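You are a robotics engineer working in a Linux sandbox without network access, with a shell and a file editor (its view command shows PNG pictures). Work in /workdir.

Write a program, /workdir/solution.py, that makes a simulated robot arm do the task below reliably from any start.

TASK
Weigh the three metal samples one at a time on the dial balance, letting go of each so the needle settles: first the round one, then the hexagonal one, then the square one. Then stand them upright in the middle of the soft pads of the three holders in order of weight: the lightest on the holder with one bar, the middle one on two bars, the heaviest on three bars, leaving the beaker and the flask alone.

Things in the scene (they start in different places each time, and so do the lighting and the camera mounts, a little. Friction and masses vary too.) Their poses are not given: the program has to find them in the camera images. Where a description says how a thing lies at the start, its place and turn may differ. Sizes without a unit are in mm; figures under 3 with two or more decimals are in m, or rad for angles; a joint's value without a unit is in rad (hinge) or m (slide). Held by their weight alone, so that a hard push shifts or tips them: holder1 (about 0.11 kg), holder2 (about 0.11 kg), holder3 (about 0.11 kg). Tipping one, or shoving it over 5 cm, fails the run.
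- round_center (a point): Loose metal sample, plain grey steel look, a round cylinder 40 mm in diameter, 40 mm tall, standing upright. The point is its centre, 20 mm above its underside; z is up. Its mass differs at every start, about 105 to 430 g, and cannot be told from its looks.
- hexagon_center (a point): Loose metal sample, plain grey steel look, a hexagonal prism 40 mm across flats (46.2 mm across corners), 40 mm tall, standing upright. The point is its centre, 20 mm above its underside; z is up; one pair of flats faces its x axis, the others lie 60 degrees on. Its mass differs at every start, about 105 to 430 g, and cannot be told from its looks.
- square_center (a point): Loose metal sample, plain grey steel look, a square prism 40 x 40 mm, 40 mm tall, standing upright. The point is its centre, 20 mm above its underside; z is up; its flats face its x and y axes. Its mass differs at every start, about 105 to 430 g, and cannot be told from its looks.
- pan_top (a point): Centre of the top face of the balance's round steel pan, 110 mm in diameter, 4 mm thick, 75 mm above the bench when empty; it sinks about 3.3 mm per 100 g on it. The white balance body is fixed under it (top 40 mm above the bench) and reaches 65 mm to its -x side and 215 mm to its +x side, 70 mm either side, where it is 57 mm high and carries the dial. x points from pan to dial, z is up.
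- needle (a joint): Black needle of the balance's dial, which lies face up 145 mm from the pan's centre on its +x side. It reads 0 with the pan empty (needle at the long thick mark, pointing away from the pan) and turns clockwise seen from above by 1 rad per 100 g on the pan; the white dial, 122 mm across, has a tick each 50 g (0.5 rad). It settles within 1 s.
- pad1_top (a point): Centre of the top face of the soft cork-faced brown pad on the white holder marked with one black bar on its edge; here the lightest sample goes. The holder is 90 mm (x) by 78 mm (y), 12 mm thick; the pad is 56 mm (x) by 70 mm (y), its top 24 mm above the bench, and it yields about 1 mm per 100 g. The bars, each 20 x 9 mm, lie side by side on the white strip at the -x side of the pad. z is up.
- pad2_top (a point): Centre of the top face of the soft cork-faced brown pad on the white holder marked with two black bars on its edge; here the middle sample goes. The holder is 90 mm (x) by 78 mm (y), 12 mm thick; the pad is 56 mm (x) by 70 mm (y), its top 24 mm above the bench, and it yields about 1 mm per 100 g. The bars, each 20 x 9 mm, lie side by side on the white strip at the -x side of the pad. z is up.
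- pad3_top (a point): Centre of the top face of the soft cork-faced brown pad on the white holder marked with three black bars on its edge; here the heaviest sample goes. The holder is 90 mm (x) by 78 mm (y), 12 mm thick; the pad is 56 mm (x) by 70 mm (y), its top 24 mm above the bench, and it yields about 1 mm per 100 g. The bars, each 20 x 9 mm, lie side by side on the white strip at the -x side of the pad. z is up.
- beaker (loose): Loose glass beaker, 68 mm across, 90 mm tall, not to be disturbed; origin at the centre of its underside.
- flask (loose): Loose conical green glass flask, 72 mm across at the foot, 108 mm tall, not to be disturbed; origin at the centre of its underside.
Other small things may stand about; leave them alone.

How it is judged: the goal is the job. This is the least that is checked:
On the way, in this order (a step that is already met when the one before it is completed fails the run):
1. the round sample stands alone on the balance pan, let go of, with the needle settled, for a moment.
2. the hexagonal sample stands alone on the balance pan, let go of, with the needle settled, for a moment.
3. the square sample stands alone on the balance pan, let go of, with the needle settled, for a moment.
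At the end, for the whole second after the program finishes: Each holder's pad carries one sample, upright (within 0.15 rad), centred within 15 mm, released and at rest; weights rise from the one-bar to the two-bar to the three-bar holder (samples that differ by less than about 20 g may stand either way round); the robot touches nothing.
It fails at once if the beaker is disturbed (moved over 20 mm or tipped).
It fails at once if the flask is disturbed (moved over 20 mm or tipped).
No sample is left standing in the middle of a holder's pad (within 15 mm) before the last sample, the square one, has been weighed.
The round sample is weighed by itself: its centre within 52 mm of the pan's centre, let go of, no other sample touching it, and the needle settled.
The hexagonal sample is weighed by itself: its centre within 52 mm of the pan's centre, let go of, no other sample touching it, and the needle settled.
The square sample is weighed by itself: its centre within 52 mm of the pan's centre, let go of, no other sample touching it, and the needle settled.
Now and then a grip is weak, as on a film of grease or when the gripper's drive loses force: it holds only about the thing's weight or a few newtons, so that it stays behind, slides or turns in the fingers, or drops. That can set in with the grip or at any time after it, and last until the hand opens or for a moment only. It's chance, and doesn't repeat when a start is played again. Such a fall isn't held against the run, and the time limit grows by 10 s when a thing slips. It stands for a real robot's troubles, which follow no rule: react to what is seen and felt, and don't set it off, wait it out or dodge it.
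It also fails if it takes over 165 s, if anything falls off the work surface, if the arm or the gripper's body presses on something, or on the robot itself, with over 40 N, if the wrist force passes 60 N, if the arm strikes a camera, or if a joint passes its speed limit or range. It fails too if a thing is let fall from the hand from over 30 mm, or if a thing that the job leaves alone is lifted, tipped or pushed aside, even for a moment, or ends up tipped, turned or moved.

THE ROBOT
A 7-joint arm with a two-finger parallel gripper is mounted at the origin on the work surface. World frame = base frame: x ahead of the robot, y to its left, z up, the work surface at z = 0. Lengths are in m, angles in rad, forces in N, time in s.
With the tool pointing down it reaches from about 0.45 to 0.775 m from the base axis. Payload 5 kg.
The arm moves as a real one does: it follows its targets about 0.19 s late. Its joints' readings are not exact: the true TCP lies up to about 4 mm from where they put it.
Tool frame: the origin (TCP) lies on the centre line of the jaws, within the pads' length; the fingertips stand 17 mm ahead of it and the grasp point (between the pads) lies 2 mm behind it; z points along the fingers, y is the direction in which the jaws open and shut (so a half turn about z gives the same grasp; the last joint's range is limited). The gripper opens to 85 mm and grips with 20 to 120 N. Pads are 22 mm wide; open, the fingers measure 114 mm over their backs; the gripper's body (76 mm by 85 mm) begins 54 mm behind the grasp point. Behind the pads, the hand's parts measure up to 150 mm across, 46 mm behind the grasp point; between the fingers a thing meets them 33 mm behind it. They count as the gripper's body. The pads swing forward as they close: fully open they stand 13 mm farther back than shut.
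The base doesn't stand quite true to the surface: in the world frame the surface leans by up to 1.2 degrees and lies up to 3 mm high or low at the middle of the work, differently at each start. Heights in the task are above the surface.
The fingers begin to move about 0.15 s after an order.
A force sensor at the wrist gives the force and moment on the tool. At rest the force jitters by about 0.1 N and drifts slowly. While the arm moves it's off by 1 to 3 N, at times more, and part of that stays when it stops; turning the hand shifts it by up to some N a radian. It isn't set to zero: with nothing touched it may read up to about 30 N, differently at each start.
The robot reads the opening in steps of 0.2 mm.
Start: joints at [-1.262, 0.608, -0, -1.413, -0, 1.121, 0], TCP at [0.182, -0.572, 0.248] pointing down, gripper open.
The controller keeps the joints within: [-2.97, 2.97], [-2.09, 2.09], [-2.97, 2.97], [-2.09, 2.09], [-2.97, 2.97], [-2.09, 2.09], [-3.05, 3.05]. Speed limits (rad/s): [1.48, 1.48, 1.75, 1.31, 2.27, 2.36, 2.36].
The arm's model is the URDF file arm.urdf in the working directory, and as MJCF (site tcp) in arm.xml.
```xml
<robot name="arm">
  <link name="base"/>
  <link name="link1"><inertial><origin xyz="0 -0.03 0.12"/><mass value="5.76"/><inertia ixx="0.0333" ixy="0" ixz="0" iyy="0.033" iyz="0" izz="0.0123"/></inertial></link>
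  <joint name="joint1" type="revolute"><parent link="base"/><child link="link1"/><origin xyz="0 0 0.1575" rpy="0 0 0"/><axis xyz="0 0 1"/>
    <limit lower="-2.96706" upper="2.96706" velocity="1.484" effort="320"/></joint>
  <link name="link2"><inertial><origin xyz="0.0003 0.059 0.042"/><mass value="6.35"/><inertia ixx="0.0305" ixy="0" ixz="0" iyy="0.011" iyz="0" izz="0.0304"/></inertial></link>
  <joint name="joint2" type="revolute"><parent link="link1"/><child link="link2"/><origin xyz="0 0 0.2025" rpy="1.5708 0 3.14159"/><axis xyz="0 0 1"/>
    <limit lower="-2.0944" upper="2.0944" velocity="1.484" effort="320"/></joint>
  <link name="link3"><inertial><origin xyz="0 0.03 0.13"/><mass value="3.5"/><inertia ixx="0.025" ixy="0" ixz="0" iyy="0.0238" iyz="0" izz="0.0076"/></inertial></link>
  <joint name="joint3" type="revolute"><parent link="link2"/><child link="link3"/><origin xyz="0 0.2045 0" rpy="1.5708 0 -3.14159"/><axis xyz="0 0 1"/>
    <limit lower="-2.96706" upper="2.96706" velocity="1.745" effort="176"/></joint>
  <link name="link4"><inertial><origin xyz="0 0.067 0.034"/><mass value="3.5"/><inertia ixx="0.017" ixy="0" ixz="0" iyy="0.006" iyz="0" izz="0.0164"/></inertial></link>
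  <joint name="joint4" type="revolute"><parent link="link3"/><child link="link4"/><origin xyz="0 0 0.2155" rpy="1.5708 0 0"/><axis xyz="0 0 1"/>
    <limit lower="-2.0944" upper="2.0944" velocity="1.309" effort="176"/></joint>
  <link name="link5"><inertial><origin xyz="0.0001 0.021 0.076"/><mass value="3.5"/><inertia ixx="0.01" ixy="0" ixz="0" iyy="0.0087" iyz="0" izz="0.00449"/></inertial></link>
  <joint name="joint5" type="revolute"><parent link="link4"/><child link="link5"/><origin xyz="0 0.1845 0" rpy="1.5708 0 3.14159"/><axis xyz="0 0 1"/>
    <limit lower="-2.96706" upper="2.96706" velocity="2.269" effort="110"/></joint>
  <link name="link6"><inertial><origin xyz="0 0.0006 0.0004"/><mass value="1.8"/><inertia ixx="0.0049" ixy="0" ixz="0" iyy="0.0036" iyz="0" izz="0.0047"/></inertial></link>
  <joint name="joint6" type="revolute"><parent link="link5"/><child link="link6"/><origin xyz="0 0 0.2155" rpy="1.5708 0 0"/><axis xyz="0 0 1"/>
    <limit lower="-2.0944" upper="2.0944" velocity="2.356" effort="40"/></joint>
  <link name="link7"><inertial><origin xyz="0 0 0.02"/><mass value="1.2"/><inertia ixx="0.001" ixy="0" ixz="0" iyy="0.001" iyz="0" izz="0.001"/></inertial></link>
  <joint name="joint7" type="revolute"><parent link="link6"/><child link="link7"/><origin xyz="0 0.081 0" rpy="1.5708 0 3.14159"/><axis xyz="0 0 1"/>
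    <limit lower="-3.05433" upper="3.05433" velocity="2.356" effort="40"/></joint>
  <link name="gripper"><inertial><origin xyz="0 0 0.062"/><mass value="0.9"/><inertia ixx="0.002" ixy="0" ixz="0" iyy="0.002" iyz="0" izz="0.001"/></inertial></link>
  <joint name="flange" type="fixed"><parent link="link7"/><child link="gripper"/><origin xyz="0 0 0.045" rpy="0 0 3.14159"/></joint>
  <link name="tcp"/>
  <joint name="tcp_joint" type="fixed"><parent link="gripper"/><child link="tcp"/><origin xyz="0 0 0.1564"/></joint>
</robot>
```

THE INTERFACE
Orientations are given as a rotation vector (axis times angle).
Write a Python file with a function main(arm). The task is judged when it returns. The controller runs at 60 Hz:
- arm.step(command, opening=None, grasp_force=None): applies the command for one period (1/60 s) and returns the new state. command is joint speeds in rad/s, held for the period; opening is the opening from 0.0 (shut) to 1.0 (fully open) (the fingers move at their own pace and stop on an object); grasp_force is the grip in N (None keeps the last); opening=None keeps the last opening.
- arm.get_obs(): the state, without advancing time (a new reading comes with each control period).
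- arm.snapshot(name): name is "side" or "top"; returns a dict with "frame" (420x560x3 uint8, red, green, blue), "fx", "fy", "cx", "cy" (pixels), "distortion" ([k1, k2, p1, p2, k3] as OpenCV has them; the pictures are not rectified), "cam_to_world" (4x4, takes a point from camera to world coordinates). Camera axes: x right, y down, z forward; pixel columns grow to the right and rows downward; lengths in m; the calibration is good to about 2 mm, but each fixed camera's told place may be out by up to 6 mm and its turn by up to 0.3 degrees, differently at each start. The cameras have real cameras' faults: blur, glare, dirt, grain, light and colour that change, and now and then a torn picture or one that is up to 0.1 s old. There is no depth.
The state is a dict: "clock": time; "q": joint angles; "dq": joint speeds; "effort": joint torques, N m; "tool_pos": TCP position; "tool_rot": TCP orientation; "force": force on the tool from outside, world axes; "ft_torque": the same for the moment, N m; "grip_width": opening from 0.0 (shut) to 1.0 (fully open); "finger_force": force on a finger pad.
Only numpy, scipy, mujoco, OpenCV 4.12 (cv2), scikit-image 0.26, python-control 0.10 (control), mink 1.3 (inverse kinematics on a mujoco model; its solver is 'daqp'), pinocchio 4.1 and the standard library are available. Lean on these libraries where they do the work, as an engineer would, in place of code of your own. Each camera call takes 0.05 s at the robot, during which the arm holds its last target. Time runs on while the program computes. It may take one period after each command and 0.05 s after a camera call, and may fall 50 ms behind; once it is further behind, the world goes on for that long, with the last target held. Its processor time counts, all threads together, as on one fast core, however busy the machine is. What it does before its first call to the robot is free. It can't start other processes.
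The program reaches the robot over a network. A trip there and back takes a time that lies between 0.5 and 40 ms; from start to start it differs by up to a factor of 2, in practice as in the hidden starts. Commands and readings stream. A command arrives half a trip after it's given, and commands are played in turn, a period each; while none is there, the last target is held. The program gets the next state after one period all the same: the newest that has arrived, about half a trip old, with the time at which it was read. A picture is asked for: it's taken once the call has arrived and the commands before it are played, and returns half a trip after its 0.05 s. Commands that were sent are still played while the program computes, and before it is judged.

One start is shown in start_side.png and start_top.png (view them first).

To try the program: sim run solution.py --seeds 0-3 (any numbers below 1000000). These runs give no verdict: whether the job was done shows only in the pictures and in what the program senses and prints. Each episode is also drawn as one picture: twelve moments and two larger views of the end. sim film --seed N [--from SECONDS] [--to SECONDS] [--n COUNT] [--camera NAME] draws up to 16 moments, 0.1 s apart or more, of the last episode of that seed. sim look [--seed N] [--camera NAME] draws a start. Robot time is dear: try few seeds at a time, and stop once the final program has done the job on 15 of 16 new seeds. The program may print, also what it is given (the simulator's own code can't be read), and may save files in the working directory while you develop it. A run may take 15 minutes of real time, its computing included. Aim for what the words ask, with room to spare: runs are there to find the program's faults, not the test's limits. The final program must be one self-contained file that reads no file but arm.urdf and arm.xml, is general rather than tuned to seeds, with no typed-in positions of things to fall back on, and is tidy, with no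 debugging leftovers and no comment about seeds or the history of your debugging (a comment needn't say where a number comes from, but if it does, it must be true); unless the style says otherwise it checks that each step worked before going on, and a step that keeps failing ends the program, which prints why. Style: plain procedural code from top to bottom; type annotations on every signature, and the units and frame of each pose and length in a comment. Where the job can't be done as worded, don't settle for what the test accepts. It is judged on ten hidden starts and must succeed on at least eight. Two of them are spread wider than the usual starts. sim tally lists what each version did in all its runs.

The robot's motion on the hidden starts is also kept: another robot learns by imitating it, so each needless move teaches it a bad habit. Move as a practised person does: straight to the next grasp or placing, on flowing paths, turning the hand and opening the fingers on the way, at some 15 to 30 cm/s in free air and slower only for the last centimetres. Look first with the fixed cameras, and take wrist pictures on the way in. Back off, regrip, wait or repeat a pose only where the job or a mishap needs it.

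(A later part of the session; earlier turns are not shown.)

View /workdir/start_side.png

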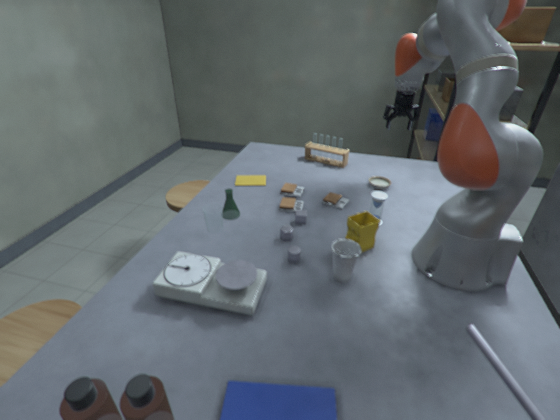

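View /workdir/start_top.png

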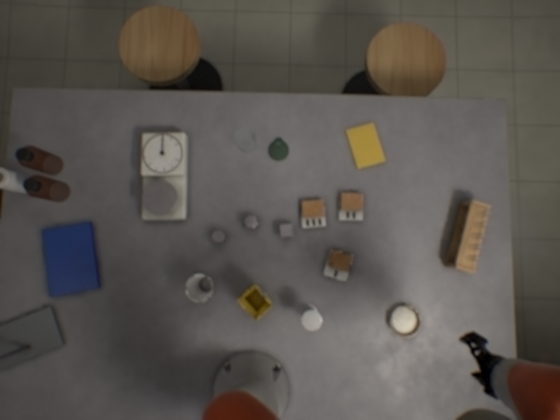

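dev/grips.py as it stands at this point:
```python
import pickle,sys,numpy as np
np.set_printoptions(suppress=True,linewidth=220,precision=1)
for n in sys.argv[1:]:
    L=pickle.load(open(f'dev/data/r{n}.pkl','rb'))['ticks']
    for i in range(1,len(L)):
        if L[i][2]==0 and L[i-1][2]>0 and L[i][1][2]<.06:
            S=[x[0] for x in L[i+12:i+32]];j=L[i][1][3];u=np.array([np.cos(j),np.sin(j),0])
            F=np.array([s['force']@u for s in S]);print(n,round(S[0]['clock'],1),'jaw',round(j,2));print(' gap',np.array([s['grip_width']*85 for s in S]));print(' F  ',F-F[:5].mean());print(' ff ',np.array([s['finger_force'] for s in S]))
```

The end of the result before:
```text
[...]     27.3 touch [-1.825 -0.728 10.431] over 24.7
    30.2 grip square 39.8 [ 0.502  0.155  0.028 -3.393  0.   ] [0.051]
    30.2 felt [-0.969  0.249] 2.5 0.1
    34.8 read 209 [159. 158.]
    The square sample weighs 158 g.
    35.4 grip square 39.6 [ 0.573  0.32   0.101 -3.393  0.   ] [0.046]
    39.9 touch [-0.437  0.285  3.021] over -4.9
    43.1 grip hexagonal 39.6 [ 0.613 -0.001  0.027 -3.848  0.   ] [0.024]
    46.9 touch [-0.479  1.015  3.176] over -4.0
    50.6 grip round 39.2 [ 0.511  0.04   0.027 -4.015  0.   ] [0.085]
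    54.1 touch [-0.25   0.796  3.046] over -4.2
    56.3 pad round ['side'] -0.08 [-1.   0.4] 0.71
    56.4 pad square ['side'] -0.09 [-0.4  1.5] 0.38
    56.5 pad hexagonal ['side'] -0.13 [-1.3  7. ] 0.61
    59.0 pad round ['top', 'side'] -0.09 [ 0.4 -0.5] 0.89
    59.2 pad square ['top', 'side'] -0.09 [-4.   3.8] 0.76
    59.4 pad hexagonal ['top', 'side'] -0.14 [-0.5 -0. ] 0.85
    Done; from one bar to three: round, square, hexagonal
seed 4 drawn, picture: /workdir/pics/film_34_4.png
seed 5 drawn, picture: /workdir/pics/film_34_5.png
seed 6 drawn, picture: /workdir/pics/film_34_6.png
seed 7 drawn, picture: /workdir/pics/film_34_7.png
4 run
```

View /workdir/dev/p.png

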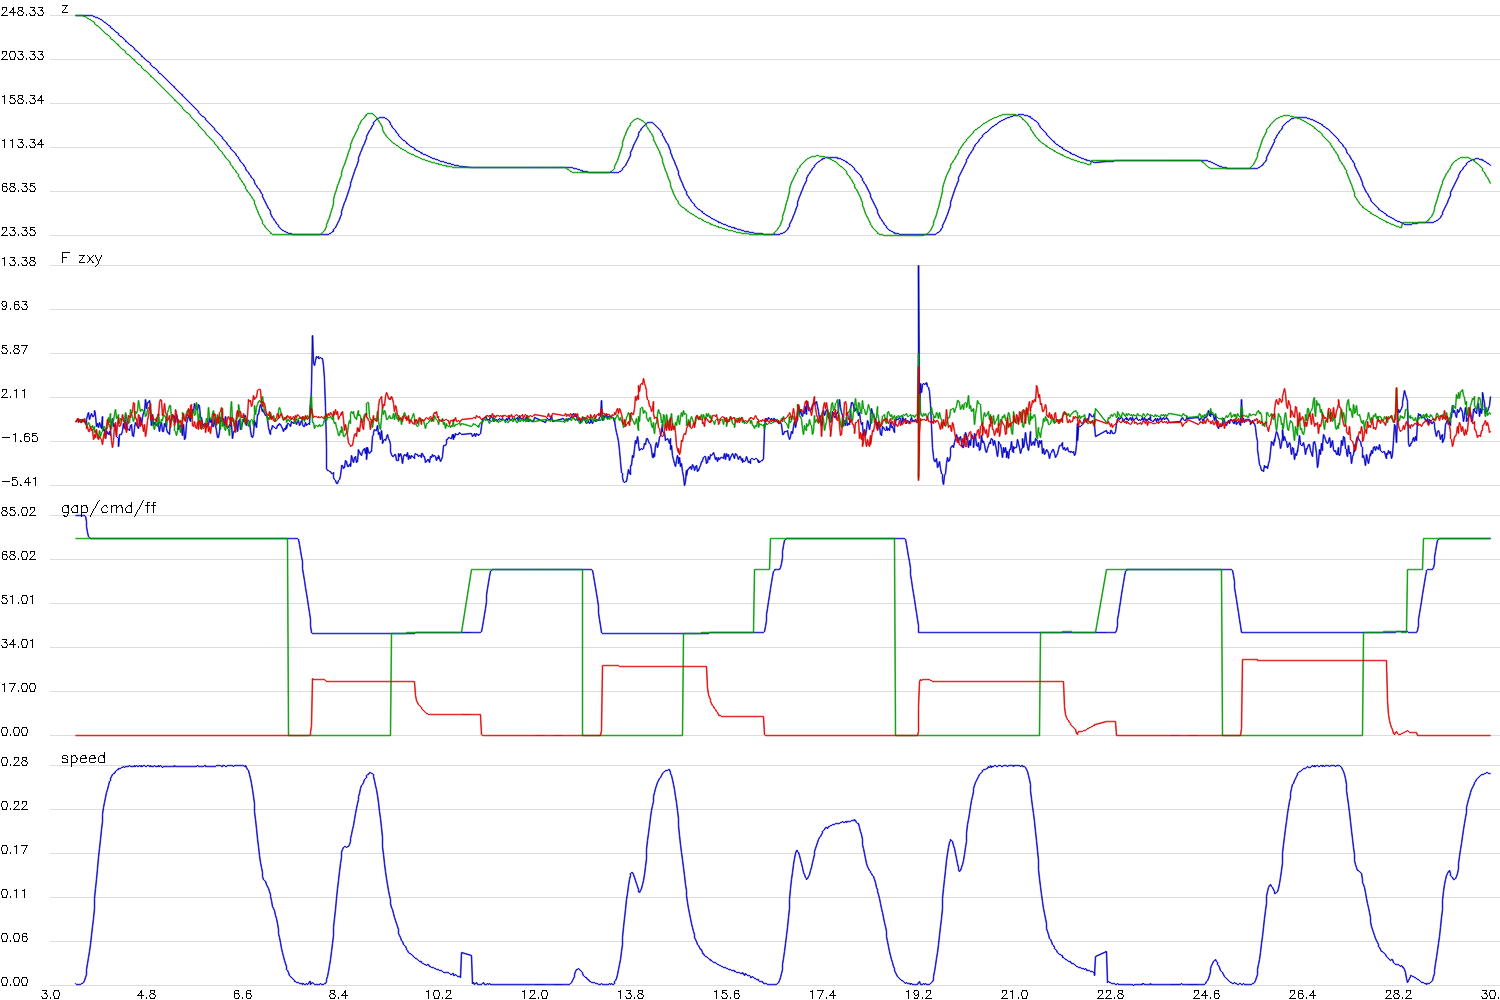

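```bash
cd /workdir; cat > dev/ease.py <<'E'
import pickle,sys,numpy as np
np.set_printoptions(suppress=True,linewidth=250,precision=2)
for n in sys.argv[1:]:
    L=pickle.load(open(f'dev/data/r{n}.pkl','rb'))['ticks']
    for i in range(1,len(L)):
        if 0<L[i][2]<.05 and L[i-1][2]==0:
            j=i
            while 0<L[j][2]<.05: j+=1
            X=L[i:min(j,i+90):5]; g0=L[i-1][0]['grip_width']*85
            print(n,round(L[i][0]['clock'],1),round(g0,2),'cmd',' '.join(f'{1e3*(g*1e3-g0):4.0f}' for s,p,g in X)); print('              ff',' '.join(f"{s['finger_force']:4.1f}" for s,p,g in X))
E
python dev/ease.py 4 6 7; python dev/grips.py 6 | head -12
```

```text
4 9.4 39.33 cmd  -89  -35   18   72  126  179  212  217  212  202  191  180  169  159  149  139
              ff 20.8 20.7 20.7 20.7 20.7 20.7 11.9  9.8  8.2  7.8  7.8  7.8  7.9  8.0  8.0  8.0
4 14.9 39.18 cmd  -83   -1   82  164  247  329  381  392  388  375  360  345  329  314  299  284
              ff 26.5 26.5 26.5 26.5 26.5 26.5 13.6 10.3  7.7  7.1  7.0  7.0  7.0  7.0  7.0  7.0
4 21.6 39.64 cmd  -89  -35   18   72  126  180  197  172  136   90   48    9   -5
              ff 20.8 20.8 20.8 20.8 20.8 20.8  6.0  3.6  0.7  1.3  1.9  2.8  3.8
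4 27.6 39.49 cmd  -81   13  106  200  294  387  422  381  335  306
              ff 28.8 28.8 28.7 28.7 28.7 28.7  4.1  0.0  0.3  0.9
4 33.1 39.64 cmd  -90  -38   14   66  118  170  189  169  138  103   68   35    6  -19  -39  -56
              ff 20.4 20.4 20.4 20.4 20.4 20.4  7.0  4.5  3.0  3.0  3.1  3.8  4.8  5.6  6.4  7.1
4 39.9 39.49 cmd  -81   17  114  211  308  405  447  425  383  346
              ff 29.4 29.4 29.4 29.4 29.4 29.4  7.2  3.3  0.3  1.2
4 45.5 39.64 cmd  -89  -35   19   73  126  180  199  179  150  118   86   55   27    2  -20  -38  -53  -65
              ff 20.8 20.8 20.8 20.8 20.8 20.8  6.9  4.9  3.6  3.6  3.6  4.1  4.7  5.4  6.1  6.7  7.3  7.8
4 52.4 39.18 cmd  -85  -13   60  132  205  277  322  332  329  320  309  298  287  276  266  260
              ff 24.5 24.5 24.5 24.5 24.5 24.5 13.0 10.5  8.4  7.9  7.8  7.8  7.8  7.9  8.0  8.1
6 8.6 39.33 cmd  -89  -37   16   68  121  173  205  210  206  196  186  175  165  156  146  137
              ff 20.5 20.5 20.5 20.5 20.5 20.5 11.8  9.9  8.3  7.9  7.9  7.9  8.1  8.1  8.1  8.1
6 13.9 39.18 cmd  -83    2   86  171  255  340  391  400  393  378  362  345  328  312  295  278
              ff 26.9 26.9 26.9 26.9 26.9 26.9 13.1  9.9  7.3  6.7  6.7  6.7  6.7  6.7  6.7  6.7
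6 19.4 39.64 cmd  -89  -36   17   71  124  178  197  179  141  106   93
              ff 20.7 20.7 20.7 20.7 20.7 20.7  7.2  5.2  3.1  3.2  3.3
6 25.0 39.49 cmd  -83    5   92  180  267  355  391  365  319  289
              ff 27.5 27.5 27.5 27.5 27.5 27.5  6.8  0.3  0.0  0.2
6 29.9 39.64 cmd  -90  -37   15   67  119  171  198  193  177  156  136  115   94   74   55   37
              ff 20.4 20.4 20.4 20.4 20.4 20.4  9.9  7.6  6.0  5.9  5.9  5.9  5.9  6.1  6.2  6.6
6 36.2 39.49 cmd  -80   19  118  217  316  415  464  455  431  388  340  340
              ff 29.8 29.8 29.8 29.8 29.8 29.8  9.7  6.2  3.9  0.1  0.6  1.0
6 42.9 39.64 cmd  -89  -36   18   71  125  178  192  157  110   91
              ff 20.7 20.7 20.7 20.7 20.7 20.7  4.5  0.9  0.7  1.5
6 49.3 39.33 cmd  -89  -32   25   82  138  195  227  227  218  203  188  174  159  144  129  114   99   84
              ff 21.4 21.4 21.4 21.4 21.4 21.4 11.0  8.9  7.2  7.0  7.0  7.0  7.0  7.0  7.0  7.0  7.0  7.1
7 8.8 39.33 cmd  -90  -38   13   64  115  167  200  212  216  215  213  211  210  208  207  207
              ff 20.3 20.3 20.3 20.3 20.3 20.3 13.0 11.4 10.1  9.6  9.5  9.7  9.7  9.8  9.8  9.9
7 14.6 39.18 cmd  -84   -3   78  159  240  321  378  404  418  425  429  431  432  432  432  433
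              ff 26.2 26.2 26.2 26.2 26.2 26.2 16.2 13.8 11.8 10.9 10.5 10.3 10.1 10.1 10.0 10.0
7 20.3 39.64 cmd  -89  -36   16   69  122  175  216  238  251  258  261  263  266  268  269  271
              ff 20.6 20.6 20.6 20.6 20.6 20.6 15.1 13.3 11.7 10.9 10.4 10.5 10.4 10.4 10.4 10.3
7 26.3 39.18 cmd  -75   49  174  298  423  547  617  614  581  536  491  448  411  398
              ff 34.9 34.9 34.9 34.9 34.9 34.9 11.9  5.8  0.9  1.0  1.2  2.0  3.3  5.0
7 31.6 39.64 cmd  -90  -38   13   64  115  167  208  231  244  250  252  251  250  249  248  247
              ff 20.3 20.3 20.3 20.3 20.3 20.3 15.6 13.4 11.6 10.6 10.0  9.8  9.8  9.8  9.8  9.8
7 38.1 39.64 cmd  -83    0   84  168  251  335  379  376  360  338  315  293  271  248  227  207  189  174
              ff 26.7 26.7 26.7 26.7 26.7 26.7 10.7  7.7  5.7  5.5  5.5  5.5  5.5  5.5  5.9  6.3  6.7  7.2
7 45.1 39.49 cmd  -89  -35   19   73  128  182  220  231  225  208  187  166  145  124  103   83   66   53
              ff 20.8 20.8 20.8 20.8 20.8 20.8 13.6 10.2  7.1  5.9  5.8  5.8  5.8  5.8  5.8  6.4  7.0  7.7
7 52.3 39.18 cmd  -89  -33   24   80  136  192  237  262  278  285  288  289  288  287  286  284  283  281
              ff 21.2 21.2 21.2 21.2 21.2 21.2 16.0 13.9 12.0 10.9 10.3  9.9  9.8  9.7  9.7  9.7  9.7  9.7
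6 6.7 jaw -2.72
 gap [73.7 71.4 69.1 66.9 64.4 62.  59.8 57.2 54.8 52.3 49.8 47.2 44.8 42.2 39.6 39.3 39.3 39.3 39.3 39.3]
 F   [-0.   0.2  0.1 -0.1 -0.1 -0.  -0.3 -0.2 -0.1 -0.1 -0.  -0.2 -0.2 -0.1  0.1 -0.3  0.5  0.3  0.5  0.5]
 ff  [ 0.   0.   0.   0.   0.   0.   0.   0.   0.   0.   0.   0.   0.   0.   3.1 21.1 21.2 21.  21.1 21.1]
6 17.6 jaw -3.15
 gap [67.6 65.4 63.1 60.7 58.2 55.8 53.3 50.8 48.3 45.8 43.3 40.7 39.6 39.6 39.6 39.6 39.6 39.6 39.6 39.6]
 F   [-0.3 -0.3 -0.2 -0.1  0.9 -1.4 -1.4 -1.1 -0.6 -1.1 -1.1 -1.   2.7 -0.7  0.4  0.5  0.1  0.4  0.   0.3]
 ff  [ 0.   0.   0.   0.   1.1  0.2  0.1  0.3  0.3  0.4  0.4  0.5 20.8 20.2 19.8 20.  19.9 19.9 20.  20. ]
6 28.1 jaw -3.17
 gap [73.7 71.4 69.1 66.9 64.4 62.  59.8 57.2 54.8 52.3 49.8 47.2 44.8 42.2 39.6 39.6 39.6 39.6 39.6 39.6]
 F   [ 0.1 -0.1 -0.1 -0.   0.1  0.1  0.2 -0.1  0.1 -0.2 -0.1  0.4 -1.1 -1.6  1.7 -0.9  0.7  0.1  0.5  0.4]
 ff  [ 0.   0.   0.   0.   0.   0.   0.   0.   0.   0.   0.   0.5  0.   0.1 11.7 20.6 20.3 20.5 20.5 20.5]
```

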